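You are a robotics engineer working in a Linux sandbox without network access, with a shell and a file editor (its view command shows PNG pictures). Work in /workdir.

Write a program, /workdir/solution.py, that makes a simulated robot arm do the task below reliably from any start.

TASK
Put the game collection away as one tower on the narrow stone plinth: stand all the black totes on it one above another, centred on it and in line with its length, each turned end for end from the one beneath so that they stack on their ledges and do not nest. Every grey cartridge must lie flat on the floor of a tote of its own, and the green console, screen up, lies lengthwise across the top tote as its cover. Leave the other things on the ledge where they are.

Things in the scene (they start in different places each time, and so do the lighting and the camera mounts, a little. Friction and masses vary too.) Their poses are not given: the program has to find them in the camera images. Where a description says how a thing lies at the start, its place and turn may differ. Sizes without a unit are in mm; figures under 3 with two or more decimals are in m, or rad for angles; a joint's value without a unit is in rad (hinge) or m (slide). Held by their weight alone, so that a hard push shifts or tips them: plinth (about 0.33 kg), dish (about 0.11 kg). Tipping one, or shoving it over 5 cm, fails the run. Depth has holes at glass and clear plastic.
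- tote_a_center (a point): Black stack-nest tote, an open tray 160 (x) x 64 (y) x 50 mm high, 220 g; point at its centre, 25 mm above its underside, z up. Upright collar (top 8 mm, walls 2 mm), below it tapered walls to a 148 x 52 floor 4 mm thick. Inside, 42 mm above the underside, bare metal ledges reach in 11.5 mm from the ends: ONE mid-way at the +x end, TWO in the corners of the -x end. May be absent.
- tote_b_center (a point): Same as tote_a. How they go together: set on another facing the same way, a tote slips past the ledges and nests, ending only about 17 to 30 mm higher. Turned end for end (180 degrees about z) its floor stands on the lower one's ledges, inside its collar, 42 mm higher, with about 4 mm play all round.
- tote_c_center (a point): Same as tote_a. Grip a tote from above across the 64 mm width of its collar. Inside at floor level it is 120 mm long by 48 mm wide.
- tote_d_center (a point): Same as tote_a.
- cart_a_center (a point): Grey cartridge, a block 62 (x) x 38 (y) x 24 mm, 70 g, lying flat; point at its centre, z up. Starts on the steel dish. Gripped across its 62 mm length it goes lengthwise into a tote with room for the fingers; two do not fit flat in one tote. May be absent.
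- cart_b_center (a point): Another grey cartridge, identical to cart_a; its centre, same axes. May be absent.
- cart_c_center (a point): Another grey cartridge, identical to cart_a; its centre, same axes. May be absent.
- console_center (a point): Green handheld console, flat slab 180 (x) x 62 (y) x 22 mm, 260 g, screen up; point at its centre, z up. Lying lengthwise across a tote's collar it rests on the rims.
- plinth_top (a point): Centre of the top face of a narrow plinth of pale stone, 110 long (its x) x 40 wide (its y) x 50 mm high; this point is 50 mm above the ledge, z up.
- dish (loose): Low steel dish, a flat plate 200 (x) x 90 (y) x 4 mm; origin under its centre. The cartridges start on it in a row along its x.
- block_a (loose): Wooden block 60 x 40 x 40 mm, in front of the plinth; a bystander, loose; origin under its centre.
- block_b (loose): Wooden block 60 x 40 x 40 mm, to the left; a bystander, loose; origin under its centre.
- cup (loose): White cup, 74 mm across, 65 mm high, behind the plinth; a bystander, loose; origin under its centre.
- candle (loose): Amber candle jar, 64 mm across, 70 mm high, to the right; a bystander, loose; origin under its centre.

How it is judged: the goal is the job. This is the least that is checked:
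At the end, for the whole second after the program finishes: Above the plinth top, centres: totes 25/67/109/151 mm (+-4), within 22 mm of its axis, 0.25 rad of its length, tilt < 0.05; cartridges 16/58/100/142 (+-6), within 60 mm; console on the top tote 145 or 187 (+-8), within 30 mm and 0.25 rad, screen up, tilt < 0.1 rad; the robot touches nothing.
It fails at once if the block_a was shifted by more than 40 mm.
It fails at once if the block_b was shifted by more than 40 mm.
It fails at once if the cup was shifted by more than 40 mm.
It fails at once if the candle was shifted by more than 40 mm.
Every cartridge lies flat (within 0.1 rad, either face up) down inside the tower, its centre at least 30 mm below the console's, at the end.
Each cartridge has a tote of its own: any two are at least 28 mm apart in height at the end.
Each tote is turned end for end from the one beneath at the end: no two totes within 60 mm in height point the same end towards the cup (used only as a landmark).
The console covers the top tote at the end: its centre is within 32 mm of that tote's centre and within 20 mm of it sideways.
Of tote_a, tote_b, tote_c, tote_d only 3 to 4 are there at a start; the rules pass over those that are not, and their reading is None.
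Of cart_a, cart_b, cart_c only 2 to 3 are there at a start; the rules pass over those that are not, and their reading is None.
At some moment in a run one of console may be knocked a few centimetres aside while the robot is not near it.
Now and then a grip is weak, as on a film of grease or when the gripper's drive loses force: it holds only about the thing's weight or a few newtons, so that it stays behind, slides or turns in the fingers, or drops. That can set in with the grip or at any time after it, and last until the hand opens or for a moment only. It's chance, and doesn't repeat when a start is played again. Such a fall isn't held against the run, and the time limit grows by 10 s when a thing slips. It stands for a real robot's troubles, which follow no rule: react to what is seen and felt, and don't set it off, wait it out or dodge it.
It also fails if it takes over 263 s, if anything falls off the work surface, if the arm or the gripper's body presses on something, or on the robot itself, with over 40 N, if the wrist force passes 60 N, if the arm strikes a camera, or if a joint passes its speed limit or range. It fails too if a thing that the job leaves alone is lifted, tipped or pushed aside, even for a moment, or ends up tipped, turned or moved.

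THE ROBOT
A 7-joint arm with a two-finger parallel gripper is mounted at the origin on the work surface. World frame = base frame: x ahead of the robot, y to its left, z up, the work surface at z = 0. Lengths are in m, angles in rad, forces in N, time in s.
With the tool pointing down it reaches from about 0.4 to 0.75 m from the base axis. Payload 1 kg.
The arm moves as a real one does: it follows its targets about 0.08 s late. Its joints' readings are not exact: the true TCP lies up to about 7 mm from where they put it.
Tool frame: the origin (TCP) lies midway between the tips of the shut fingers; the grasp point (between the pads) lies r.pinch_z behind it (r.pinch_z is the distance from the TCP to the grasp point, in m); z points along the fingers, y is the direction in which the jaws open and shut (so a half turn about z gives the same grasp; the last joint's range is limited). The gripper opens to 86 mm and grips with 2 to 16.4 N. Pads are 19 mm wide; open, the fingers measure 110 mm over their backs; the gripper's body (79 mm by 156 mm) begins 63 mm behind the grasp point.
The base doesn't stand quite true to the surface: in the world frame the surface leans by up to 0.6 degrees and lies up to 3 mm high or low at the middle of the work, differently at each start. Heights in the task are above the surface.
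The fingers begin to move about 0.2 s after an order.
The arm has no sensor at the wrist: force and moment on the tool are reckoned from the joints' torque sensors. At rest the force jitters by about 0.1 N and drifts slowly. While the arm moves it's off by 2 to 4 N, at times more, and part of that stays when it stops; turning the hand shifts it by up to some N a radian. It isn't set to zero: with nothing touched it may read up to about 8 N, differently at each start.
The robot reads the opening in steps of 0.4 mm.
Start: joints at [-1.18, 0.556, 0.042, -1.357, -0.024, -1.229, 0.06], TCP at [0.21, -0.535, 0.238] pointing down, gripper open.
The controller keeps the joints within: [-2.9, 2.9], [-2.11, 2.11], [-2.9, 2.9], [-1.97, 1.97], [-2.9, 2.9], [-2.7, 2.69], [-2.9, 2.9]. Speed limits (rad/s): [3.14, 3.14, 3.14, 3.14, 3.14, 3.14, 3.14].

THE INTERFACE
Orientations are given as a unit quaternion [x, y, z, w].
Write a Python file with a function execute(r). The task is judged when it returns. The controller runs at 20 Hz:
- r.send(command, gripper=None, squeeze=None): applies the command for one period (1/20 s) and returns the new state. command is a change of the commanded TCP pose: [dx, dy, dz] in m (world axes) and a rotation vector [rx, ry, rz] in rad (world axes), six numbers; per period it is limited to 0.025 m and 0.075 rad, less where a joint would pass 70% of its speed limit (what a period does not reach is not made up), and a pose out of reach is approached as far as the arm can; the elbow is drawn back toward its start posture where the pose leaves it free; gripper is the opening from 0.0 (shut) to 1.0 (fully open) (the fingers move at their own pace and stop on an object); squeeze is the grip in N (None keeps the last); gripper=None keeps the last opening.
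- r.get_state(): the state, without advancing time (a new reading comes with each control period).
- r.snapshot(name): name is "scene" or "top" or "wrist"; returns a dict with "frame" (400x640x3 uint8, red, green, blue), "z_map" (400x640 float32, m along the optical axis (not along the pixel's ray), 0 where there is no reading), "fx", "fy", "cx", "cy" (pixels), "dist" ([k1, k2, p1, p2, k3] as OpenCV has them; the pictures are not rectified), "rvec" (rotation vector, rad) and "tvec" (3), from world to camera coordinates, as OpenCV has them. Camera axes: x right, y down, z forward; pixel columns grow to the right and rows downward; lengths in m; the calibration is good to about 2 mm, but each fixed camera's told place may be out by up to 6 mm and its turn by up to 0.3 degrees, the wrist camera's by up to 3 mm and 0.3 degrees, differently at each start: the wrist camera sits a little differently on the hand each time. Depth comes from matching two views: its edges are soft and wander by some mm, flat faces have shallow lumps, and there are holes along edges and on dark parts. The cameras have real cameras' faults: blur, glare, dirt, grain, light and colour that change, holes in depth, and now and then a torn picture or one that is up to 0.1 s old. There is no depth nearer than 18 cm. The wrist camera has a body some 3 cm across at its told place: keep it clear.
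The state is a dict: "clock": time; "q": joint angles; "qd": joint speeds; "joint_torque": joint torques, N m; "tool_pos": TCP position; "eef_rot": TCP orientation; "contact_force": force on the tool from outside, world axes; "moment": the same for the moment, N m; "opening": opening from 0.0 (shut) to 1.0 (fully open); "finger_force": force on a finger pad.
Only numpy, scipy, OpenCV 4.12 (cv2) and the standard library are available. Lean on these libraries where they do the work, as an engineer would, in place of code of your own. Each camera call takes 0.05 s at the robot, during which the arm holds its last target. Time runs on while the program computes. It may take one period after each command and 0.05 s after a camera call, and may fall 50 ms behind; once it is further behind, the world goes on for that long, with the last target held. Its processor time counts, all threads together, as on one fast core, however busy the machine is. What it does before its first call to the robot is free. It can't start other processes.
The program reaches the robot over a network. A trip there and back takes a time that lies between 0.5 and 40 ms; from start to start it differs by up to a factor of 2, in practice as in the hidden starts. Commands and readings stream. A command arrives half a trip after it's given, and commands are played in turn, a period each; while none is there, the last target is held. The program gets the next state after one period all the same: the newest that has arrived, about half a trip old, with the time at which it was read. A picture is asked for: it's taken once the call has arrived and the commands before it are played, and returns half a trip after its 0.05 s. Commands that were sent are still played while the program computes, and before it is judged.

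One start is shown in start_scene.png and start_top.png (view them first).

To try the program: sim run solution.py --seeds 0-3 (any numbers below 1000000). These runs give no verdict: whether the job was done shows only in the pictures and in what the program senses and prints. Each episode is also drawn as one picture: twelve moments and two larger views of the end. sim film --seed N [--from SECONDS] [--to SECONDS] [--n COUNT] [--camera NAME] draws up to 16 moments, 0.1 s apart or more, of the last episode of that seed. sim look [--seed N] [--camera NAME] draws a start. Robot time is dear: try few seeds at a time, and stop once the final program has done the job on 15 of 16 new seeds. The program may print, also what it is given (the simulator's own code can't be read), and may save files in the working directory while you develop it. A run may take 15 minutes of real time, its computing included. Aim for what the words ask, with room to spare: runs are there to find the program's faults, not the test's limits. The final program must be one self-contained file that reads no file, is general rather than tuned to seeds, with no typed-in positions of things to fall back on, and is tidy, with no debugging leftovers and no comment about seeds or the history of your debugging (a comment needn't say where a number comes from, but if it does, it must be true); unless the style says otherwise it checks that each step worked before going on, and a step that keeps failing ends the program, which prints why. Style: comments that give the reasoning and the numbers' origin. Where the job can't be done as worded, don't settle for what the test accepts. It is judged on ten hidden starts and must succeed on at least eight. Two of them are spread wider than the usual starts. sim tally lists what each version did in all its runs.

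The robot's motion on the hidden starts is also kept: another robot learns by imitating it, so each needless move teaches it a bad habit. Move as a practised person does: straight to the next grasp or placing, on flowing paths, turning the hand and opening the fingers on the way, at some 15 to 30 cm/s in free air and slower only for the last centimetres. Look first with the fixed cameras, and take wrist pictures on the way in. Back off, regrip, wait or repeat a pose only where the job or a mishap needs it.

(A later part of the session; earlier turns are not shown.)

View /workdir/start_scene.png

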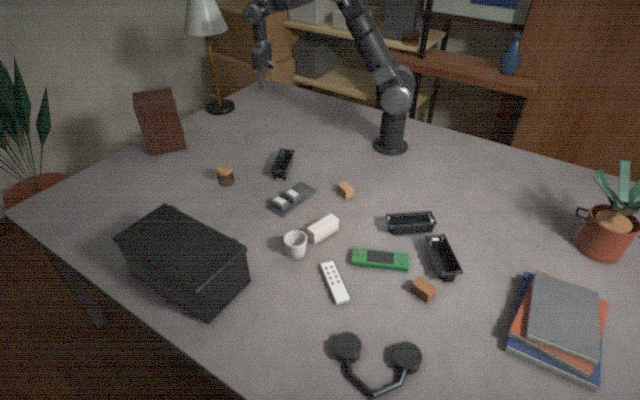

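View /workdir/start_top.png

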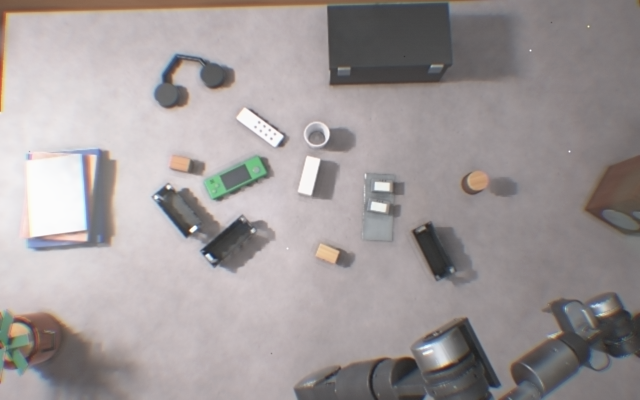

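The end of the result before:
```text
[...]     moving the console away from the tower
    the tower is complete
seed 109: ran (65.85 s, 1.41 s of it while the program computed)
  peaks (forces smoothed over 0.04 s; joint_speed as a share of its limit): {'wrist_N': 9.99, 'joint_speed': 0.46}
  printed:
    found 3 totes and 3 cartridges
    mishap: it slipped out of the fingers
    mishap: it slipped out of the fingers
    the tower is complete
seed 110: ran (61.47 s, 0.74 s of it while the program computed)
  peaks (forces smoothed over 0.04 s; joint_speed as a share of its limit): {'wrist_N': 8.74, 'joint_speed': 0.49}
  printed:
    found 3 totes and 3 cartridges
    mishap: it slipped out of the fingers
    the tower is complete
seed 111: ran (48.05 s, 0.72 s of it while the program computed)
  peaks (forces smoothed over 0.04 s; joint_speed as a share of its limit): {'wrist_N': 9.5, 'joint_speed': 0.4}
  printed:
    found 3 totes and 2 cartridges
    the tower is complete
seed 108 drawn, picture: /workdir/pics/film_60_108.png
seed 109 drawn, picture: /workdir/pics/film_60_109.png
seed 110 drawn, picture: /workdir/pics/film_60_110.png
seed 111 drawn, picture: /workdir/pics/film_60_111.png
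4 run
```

```bash
cd /workdir; cat > dev/ends.py <<'E'
import cv2,sys,numpy as np
rows=[]
for f in sys.argv[1:]:
    im=cv2.imread(f); z=lambda a:cv2.resize(a,(560,420),interpolation=cv2.INTER_CUBIC)
    r=np.hstack([z(im[:225,:300]),z(im[450:675,900:]),z(im[675:,600:])]); cv2.putText(r,f[-7:-4],(10,410),0,1,(0,255,255),2); rows.append(r)
cv2.imwrite('data/ends.png',np.vstack(rows))
E
python3 dev/ends.py pics/film_56_10[4-7].png; cp data/ends.png data/ends1.png; python3 dev/ends.py pics/film_60_1*.png
```

View /workdir/data/ends1.png

View /workdir/data/ends.png

View /workdir/pics/film_56_105.png

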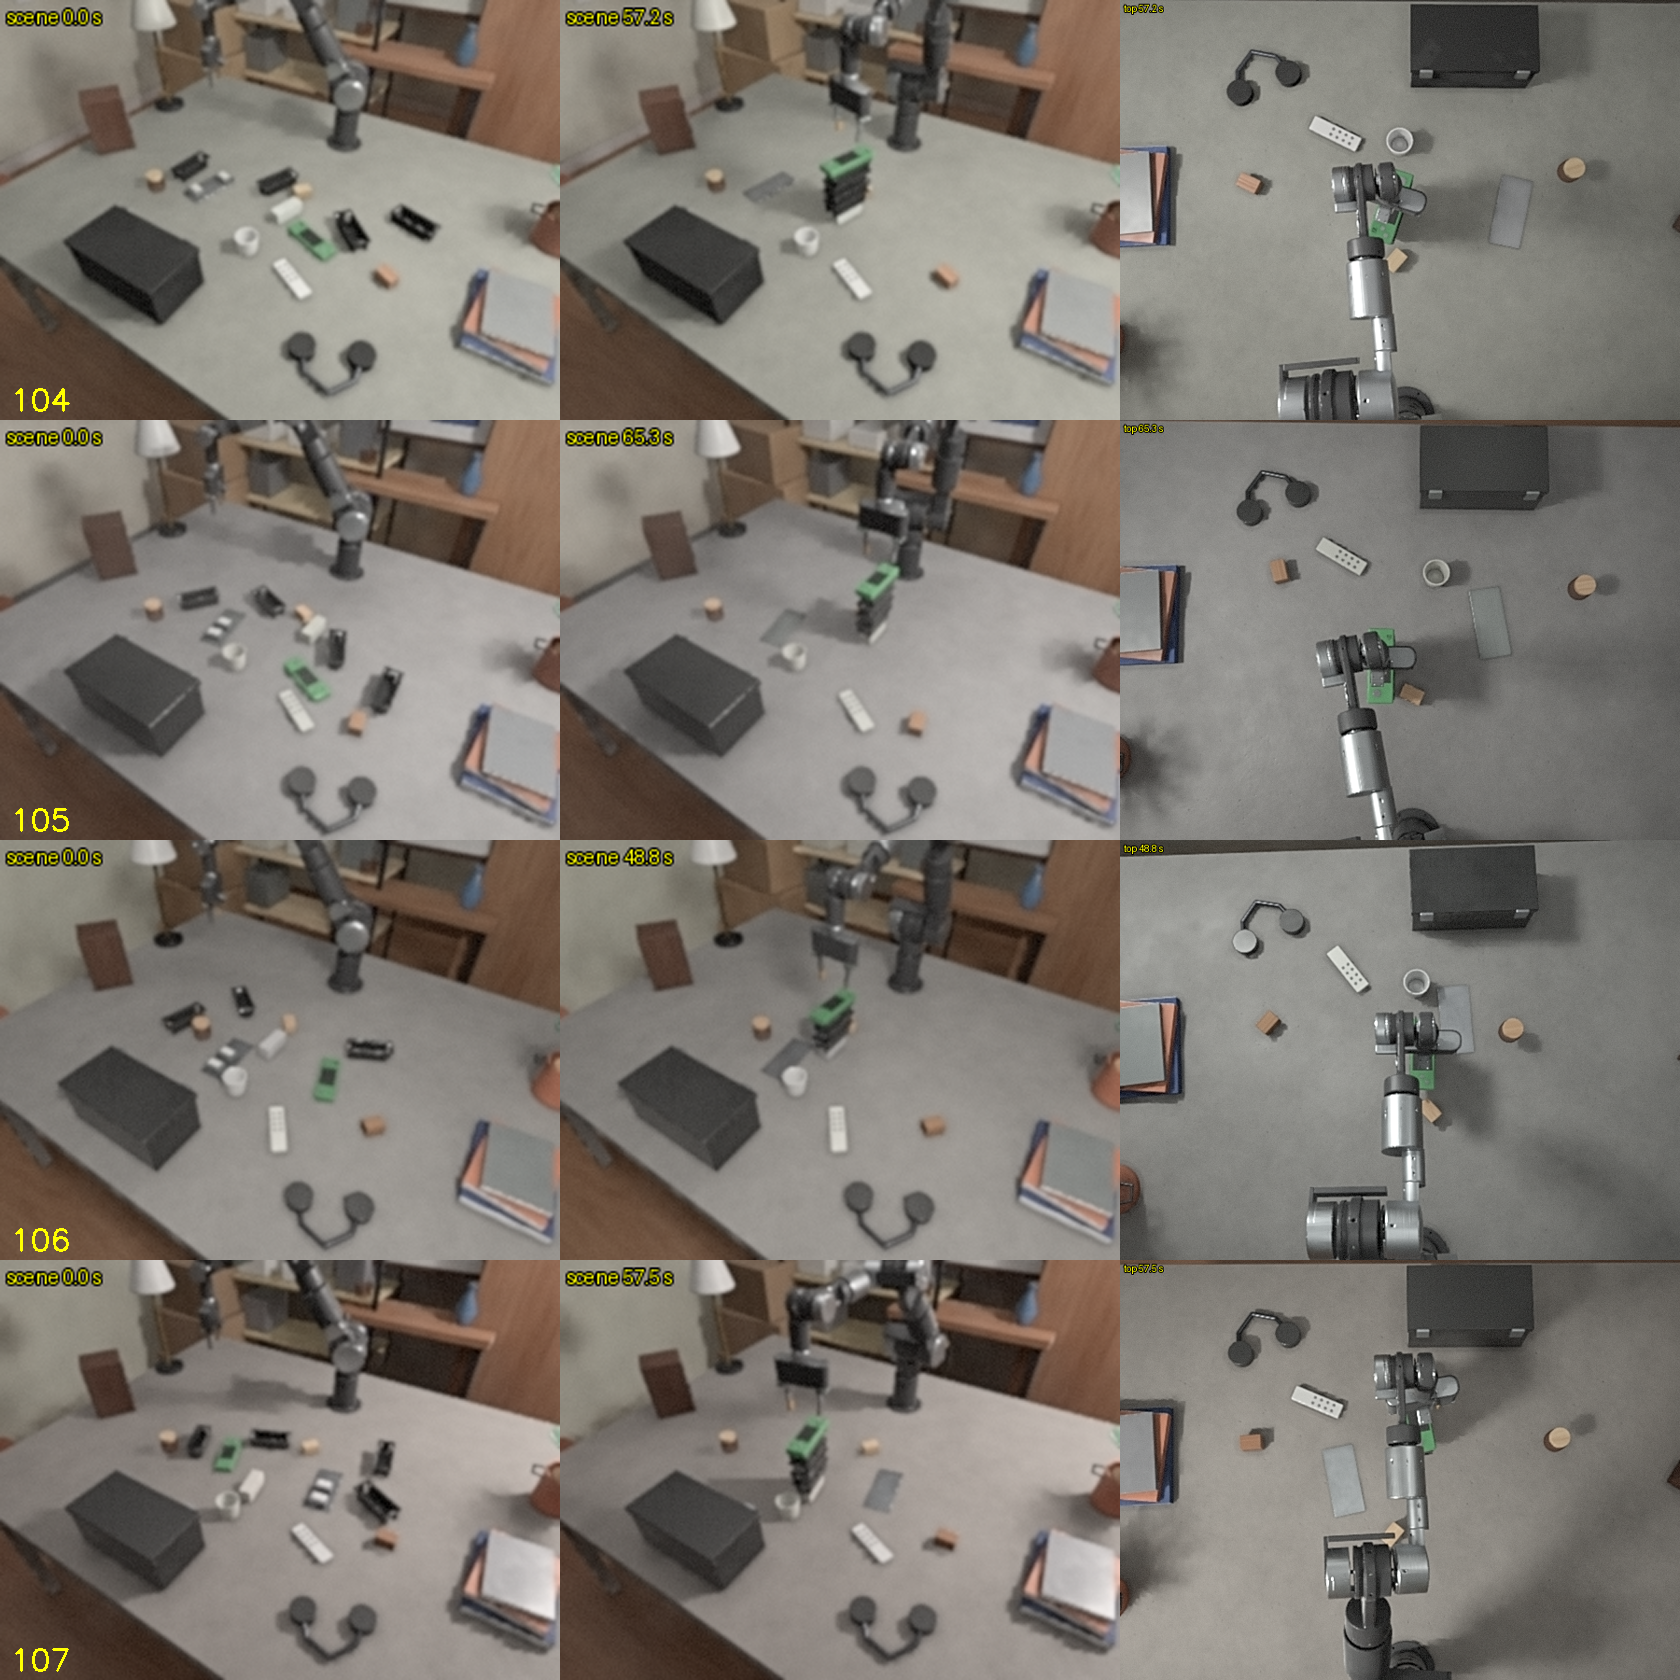

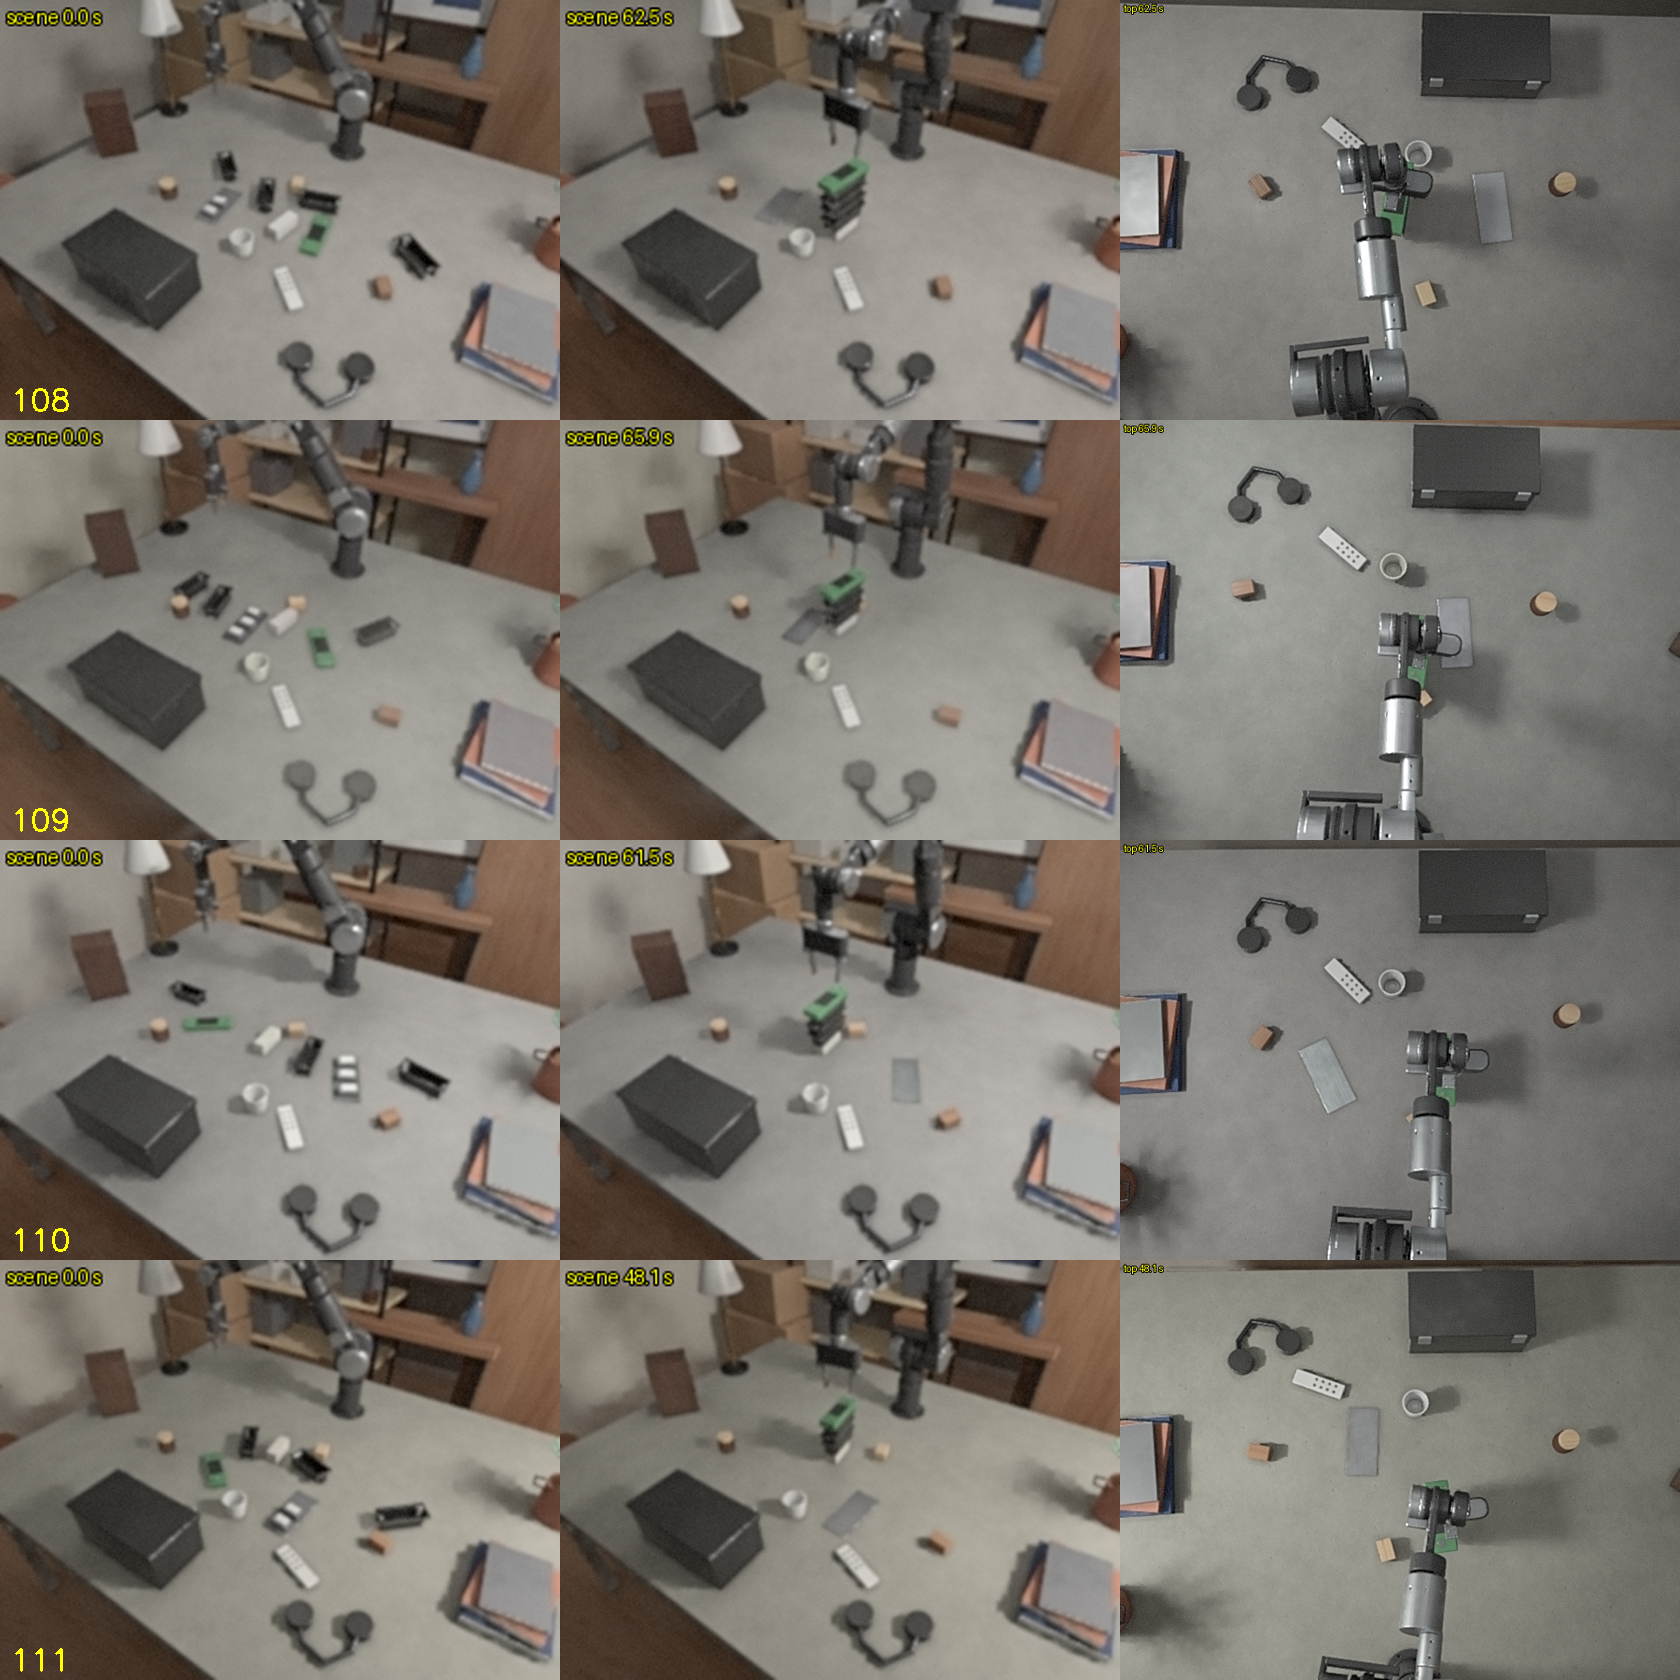

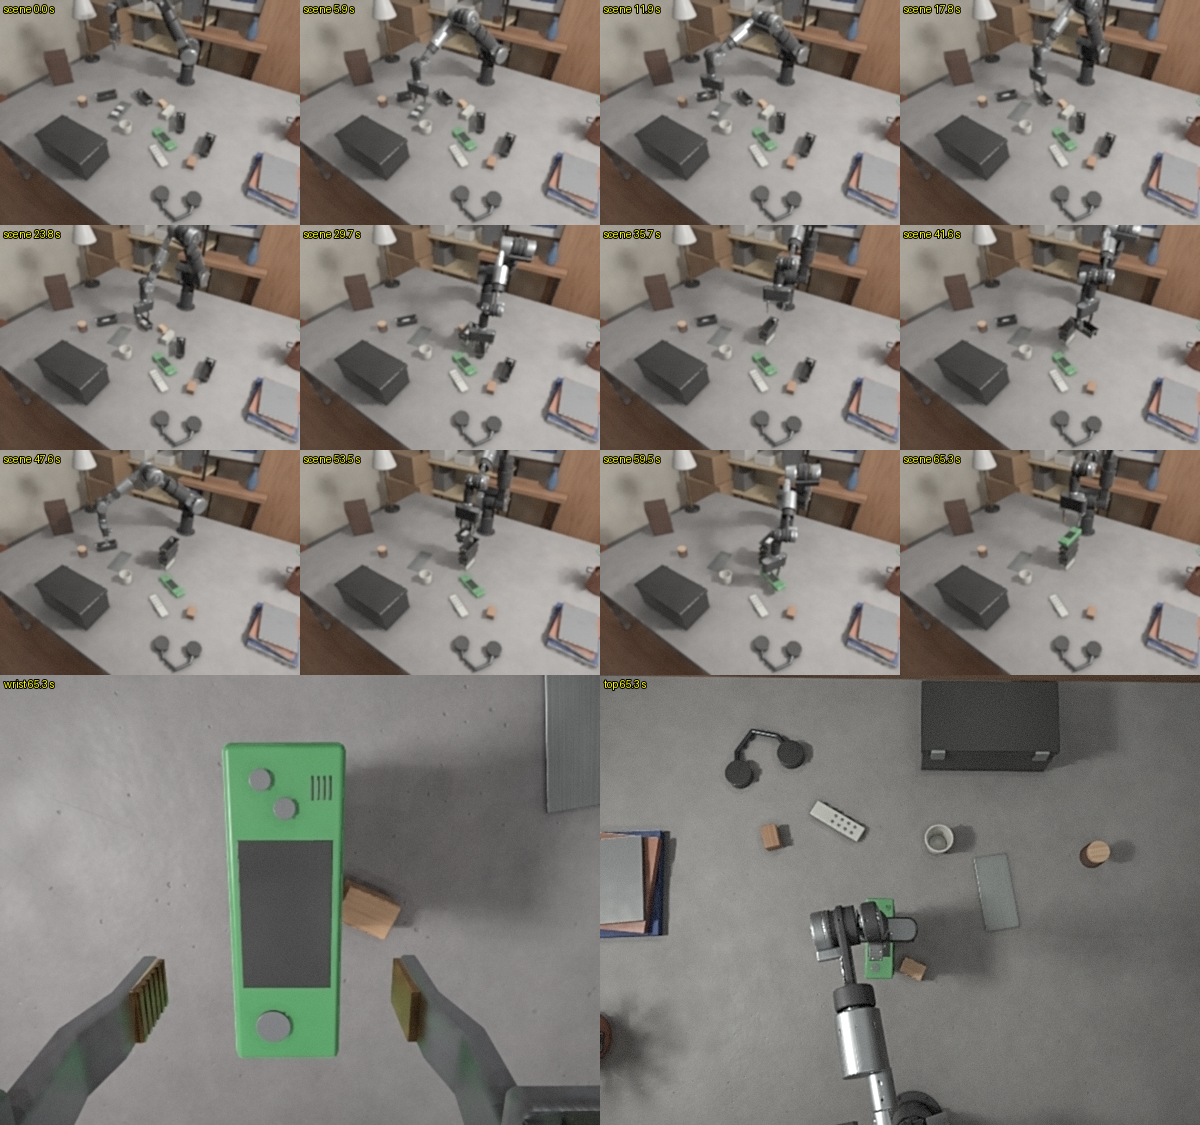

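```bash
cd /workdir; sim film --seed 105 --from 30.5 --to 36.5 --n 16 --camera wrist; sim run solution.py --seeds 112-115; python3 dev/ends.py pics/film_*_11[2-5].png; ls -t pics | head -6
```

View /workdir/pics/part_4_105.png

View /workdir/data/ends.png

```text
picture: /workdir/pics/part_4_105.png
seed 112: ran (58.74 s, 0.66 s of it while the program computed)
  peaks (forces smoothed over 0.04 s; joint_speed as a share of its limit): {'wrist_N': 8.6, 'joint_speed': 0.49}
  printed:
    found 4 totes and 2 cartridges
    the wrist camera does not find the console in the hand; going by touch
    the tower is complete
seed 113: ran (51.58 s, 0.7 s of it while the program computed)
  peaks (forces smoothed over 0.04 s; joint_speed as a share of its limit): {'wrist_N': 8.81, 'joint_speed': 0.54}
  printed:
    found 3 totes and 2 cartridges
    mishap: it slipped out of the fingers
    the tower is complete
seed 114: ran (60.55 s, 0.73 s of it while the program computed)
  peaks (forces smoothed over 0.04 s; joint_speed as a share of its limit): {'wrist_N': 7.22, 'joint_speed': 0.56}
  printed:
    found 3 totes and 3 cartridges
    mishap: it slipped out of the fingers
    the tower is complete
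seed 115: ran (57.63 s, 0.75 s of it while the program computed)
  peaks (forces smoothed over 0.04 s; joint_speed as a share of its limit): {'wrist_N': 10.57, 'joint_speed': 0.49}
  printed:
    found 3 totes and 3 cartridges
    the tower is complete
seed 112 drawn, picture: /workdir/pics/film_64_112.png
seed 113 drawn, picture: /workdir/pics/film_64_113.png
seed 114 drawn, picture: /workdir/pics/film_64_114.png
seed 115 drawn, picture: /workdir/pics/film_64_115.png
4 run
film_64_115.png
film_64_114.png
film_64_113.png
film_64_112.png
part_4_105.png
film_60_111.png
```

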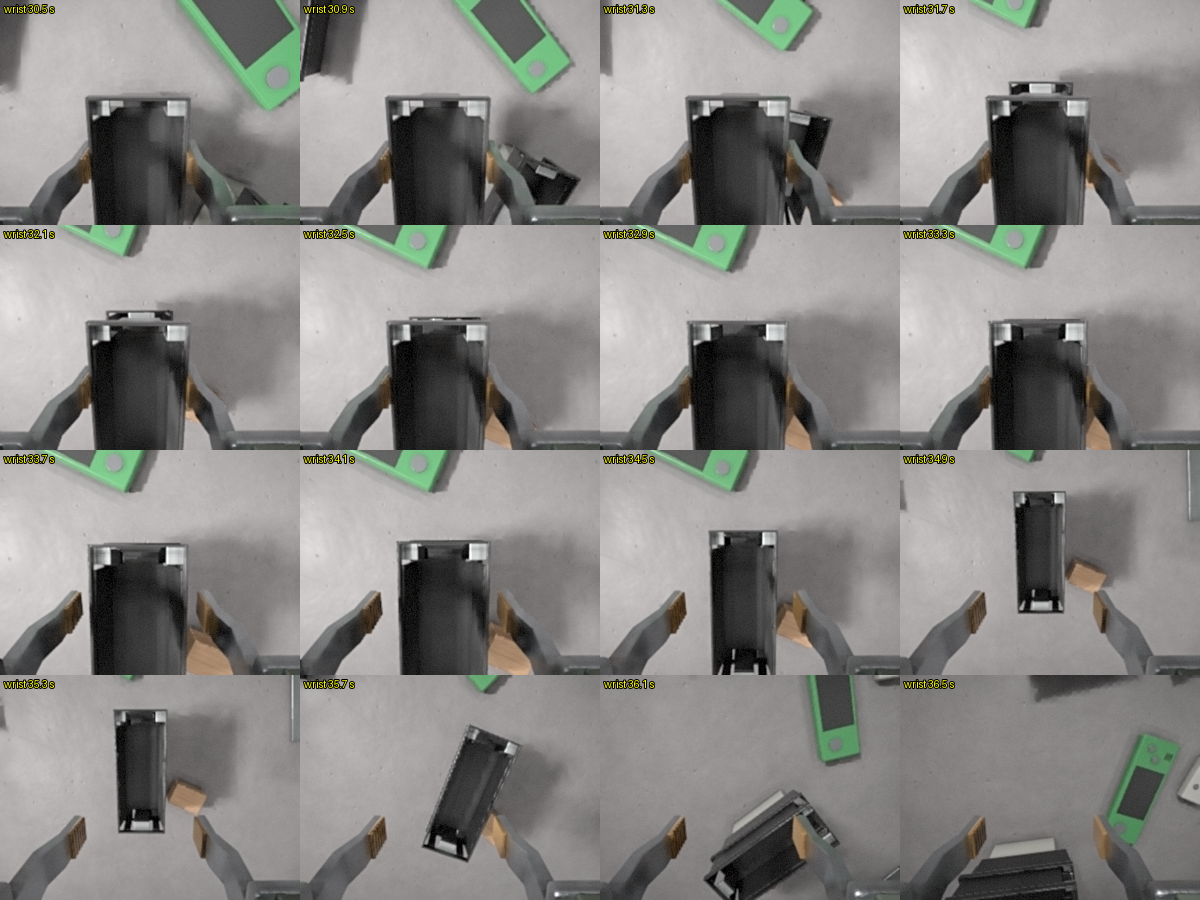

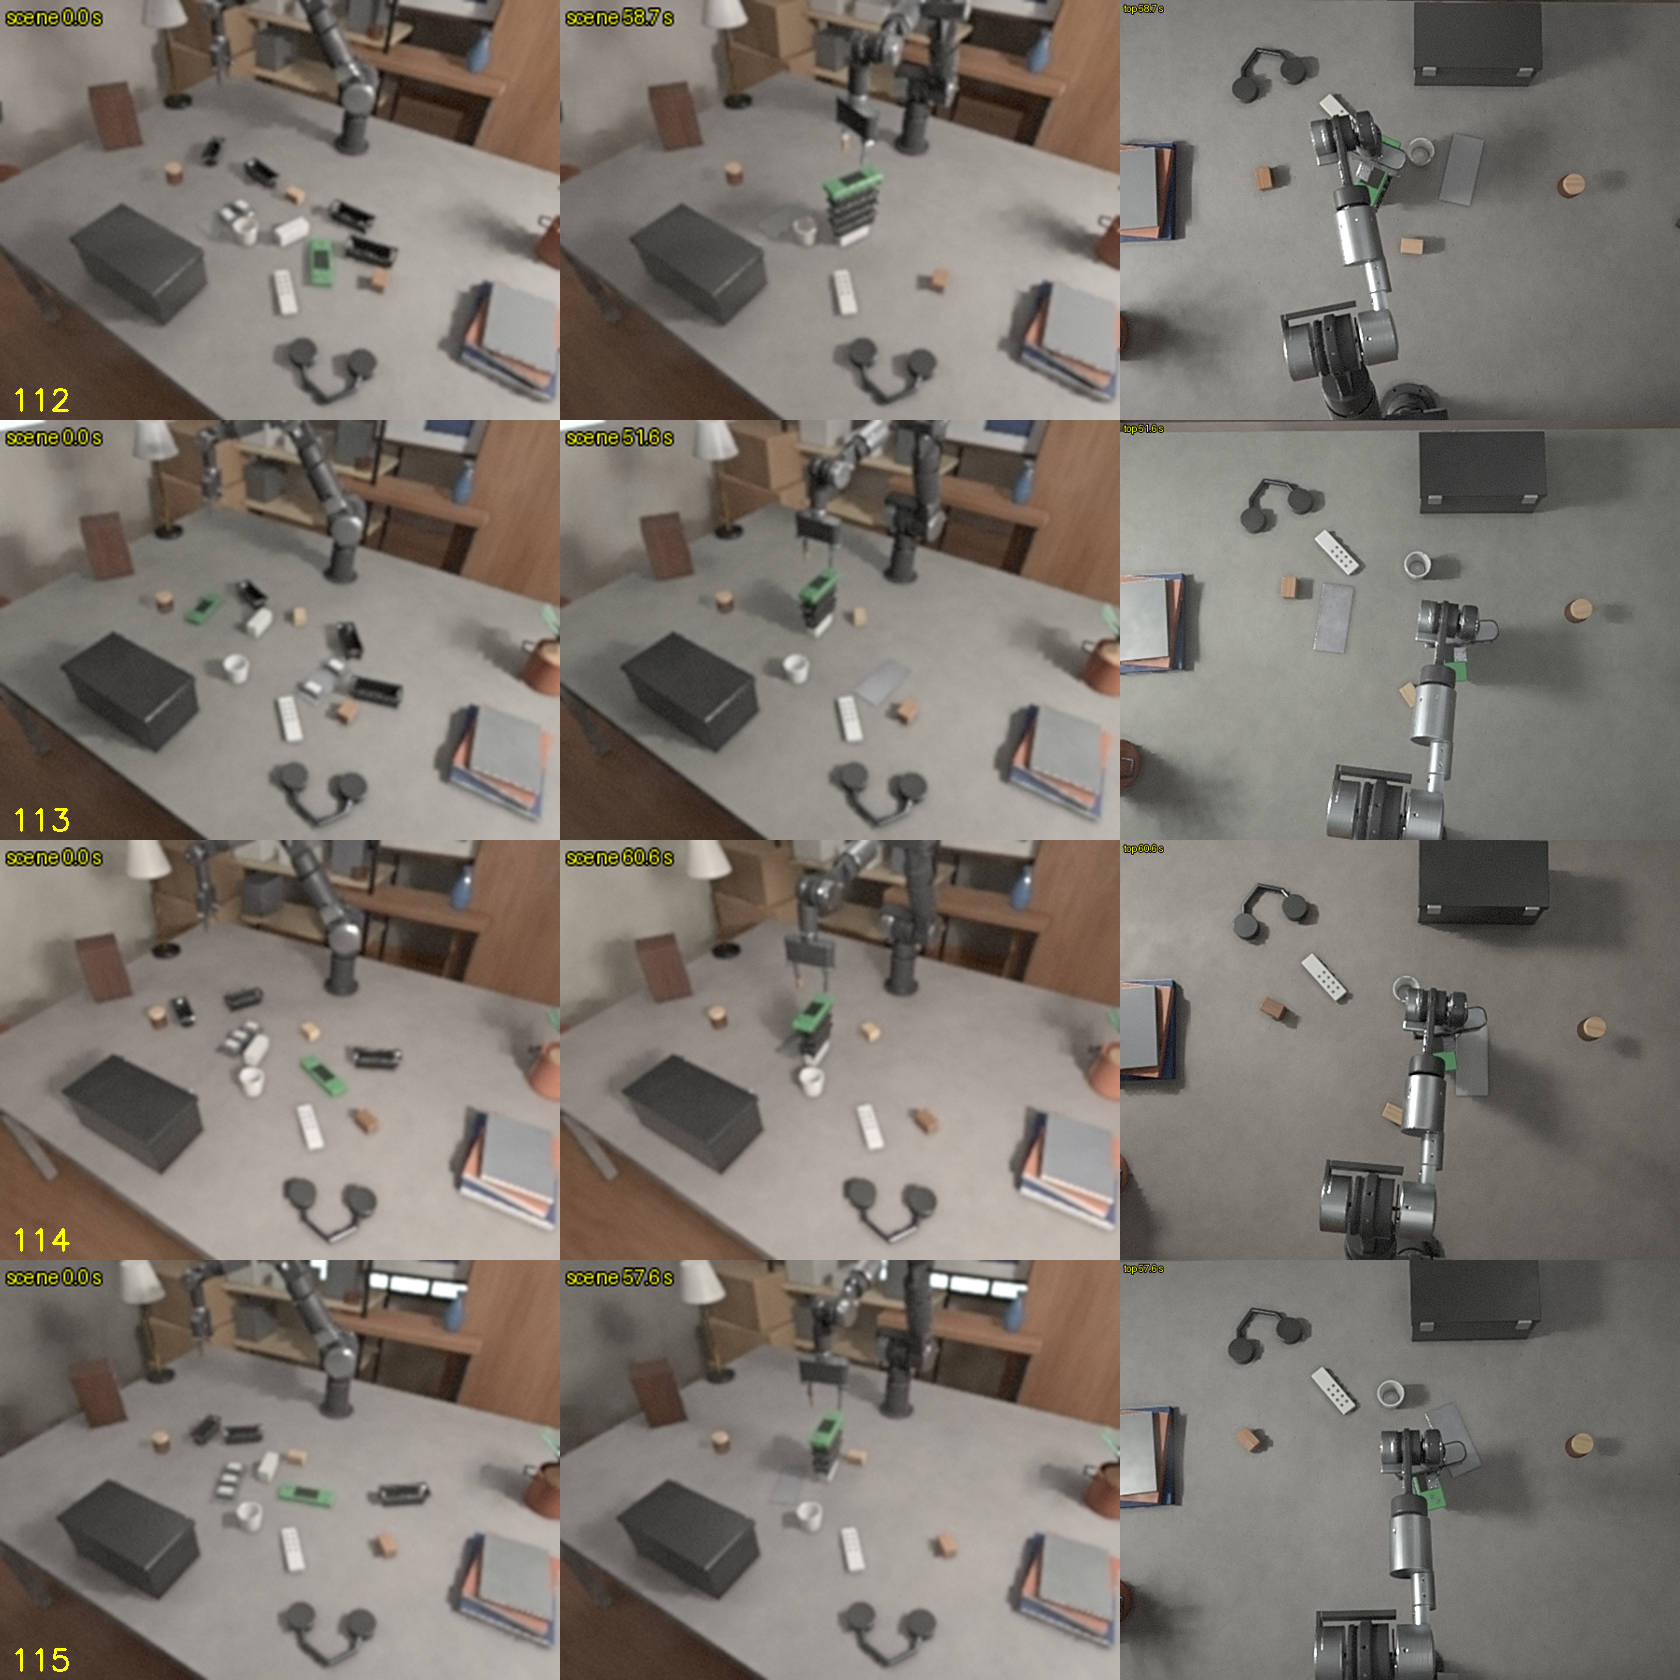

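```bash
cd /workdir; md5sum solution.py; sim tally | tail -40; grep -n "open(\|DBG\|pickle" solution.py
```

View /workdir/pics/film_60_109.png

```text
188a7d15fbe63fdce1112633819673e2  solution.py
versions 1-1: 2 runs
version 2, dev/probe.py: 14 runs, on seeds 5-6,8-9,11,13-14,16-18,20,22-24; peak wrist force 2 N, highest fall 0 mm, largest shift of a thing to be left alone 0 mm
version 3, dev/probe2.py: 1 runs, on seeds 13; peak wrist force 15 N, highest fall 0 mm, largest shift of a thing to be left alone 0 mm
version 4, dev/run.py: 1 runs, on seeds 13; peak wrist force 9 N, highest fall 0 mm, largest shift of a thing to be left alone 0 mm
version 5, dev/run.py: 4 runs, on seeds 8-11; peak wrist force 12 N, highest fall 0 mm, largest shift of a thing to be left alone 0 mm
version 6, dev/run.py: 1 runs, on seeds 9; peak wrist force 13 N, highest fall 0 mm, largest shift of a thing to be left alone 0 mm
version 7, dev/run.py: 4 runs, on seeds 30-33; peak wrist force 45 N, highest fall 110 mm, largest shift of a thing to be left alone 0 mm
version 8, dev/run.py: 4 runs, on seeds 34-37; peak wrist force 18 N, highest fall 135 mm, largest shift of a thing to be left alone 12 mm
version 9, dev/run.py: 6 runs, on seeds 40-45; peak wrist force 13 N, highest fall 0 mm, largest shift of a thing to be left alone 0 mm
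version 10, dev/run.py: 4 runs, on seeds 46-49; peak wrist force 10 N, highest fall 1 mm, largest shift of a thing to be left alone 0 mm
version 11, dev/run.py: 4 runs, on seeds 50-53; peak wrist force 25 N, highest fall 150 mm, largest shift of a thing to be left alone 10 mm
version 12, dev/run.py: 3 runs, on seeds 54-56; peak wrist force 16 N, highest fall 19 mm, largest shift of a thing to be left alone 13 mm
version 13, solution.py as it stands: 16 runs, on seeds 100-115; peak wrist force 11 N, highest fall 0 mm, largest shift of a thing to be left alone 1 mm
```

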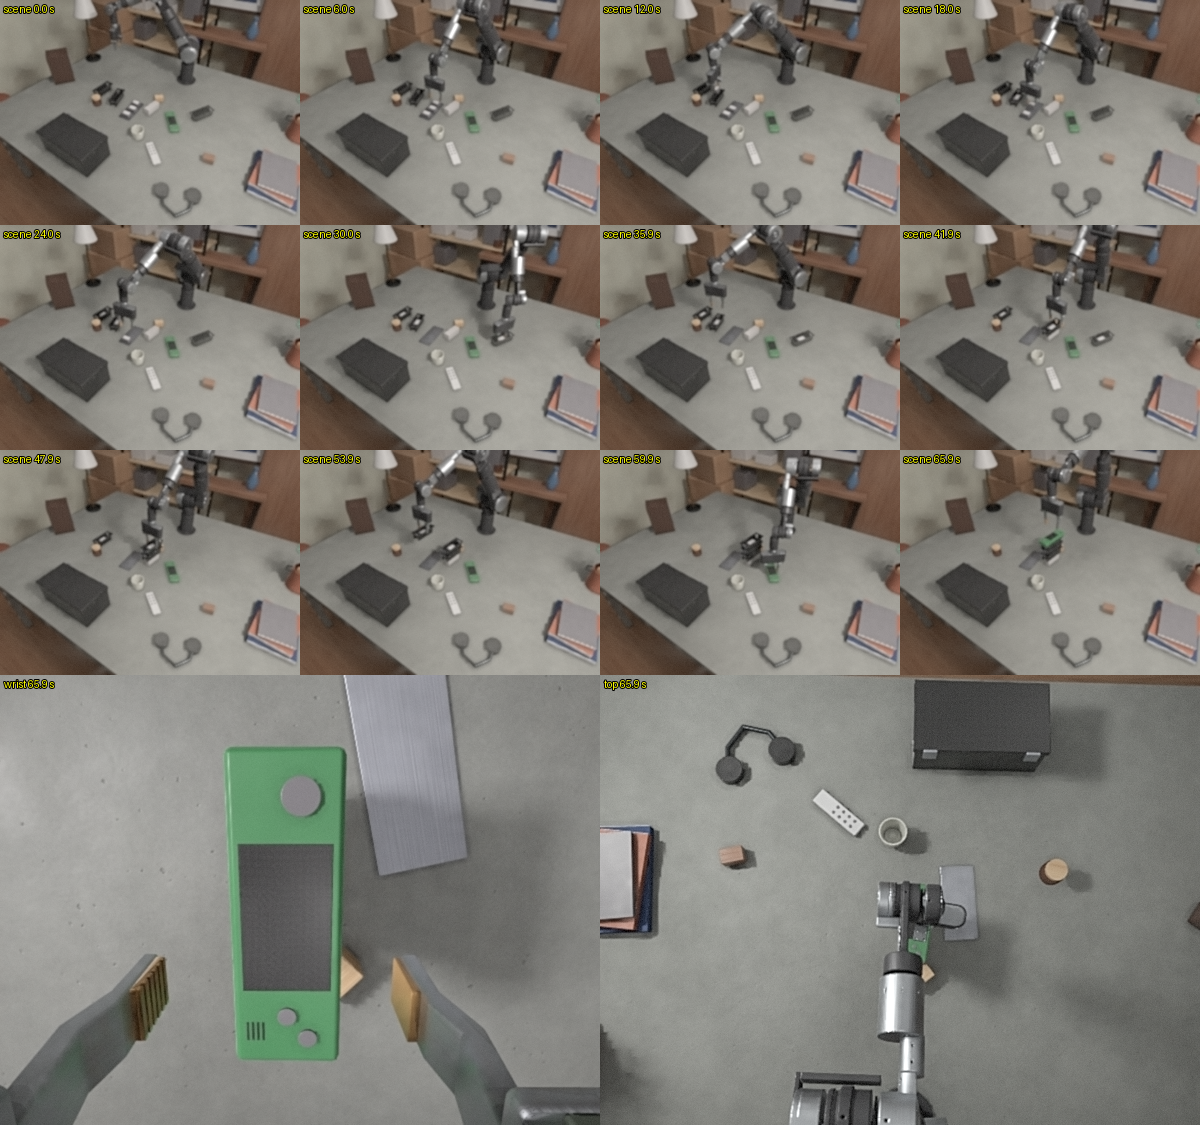

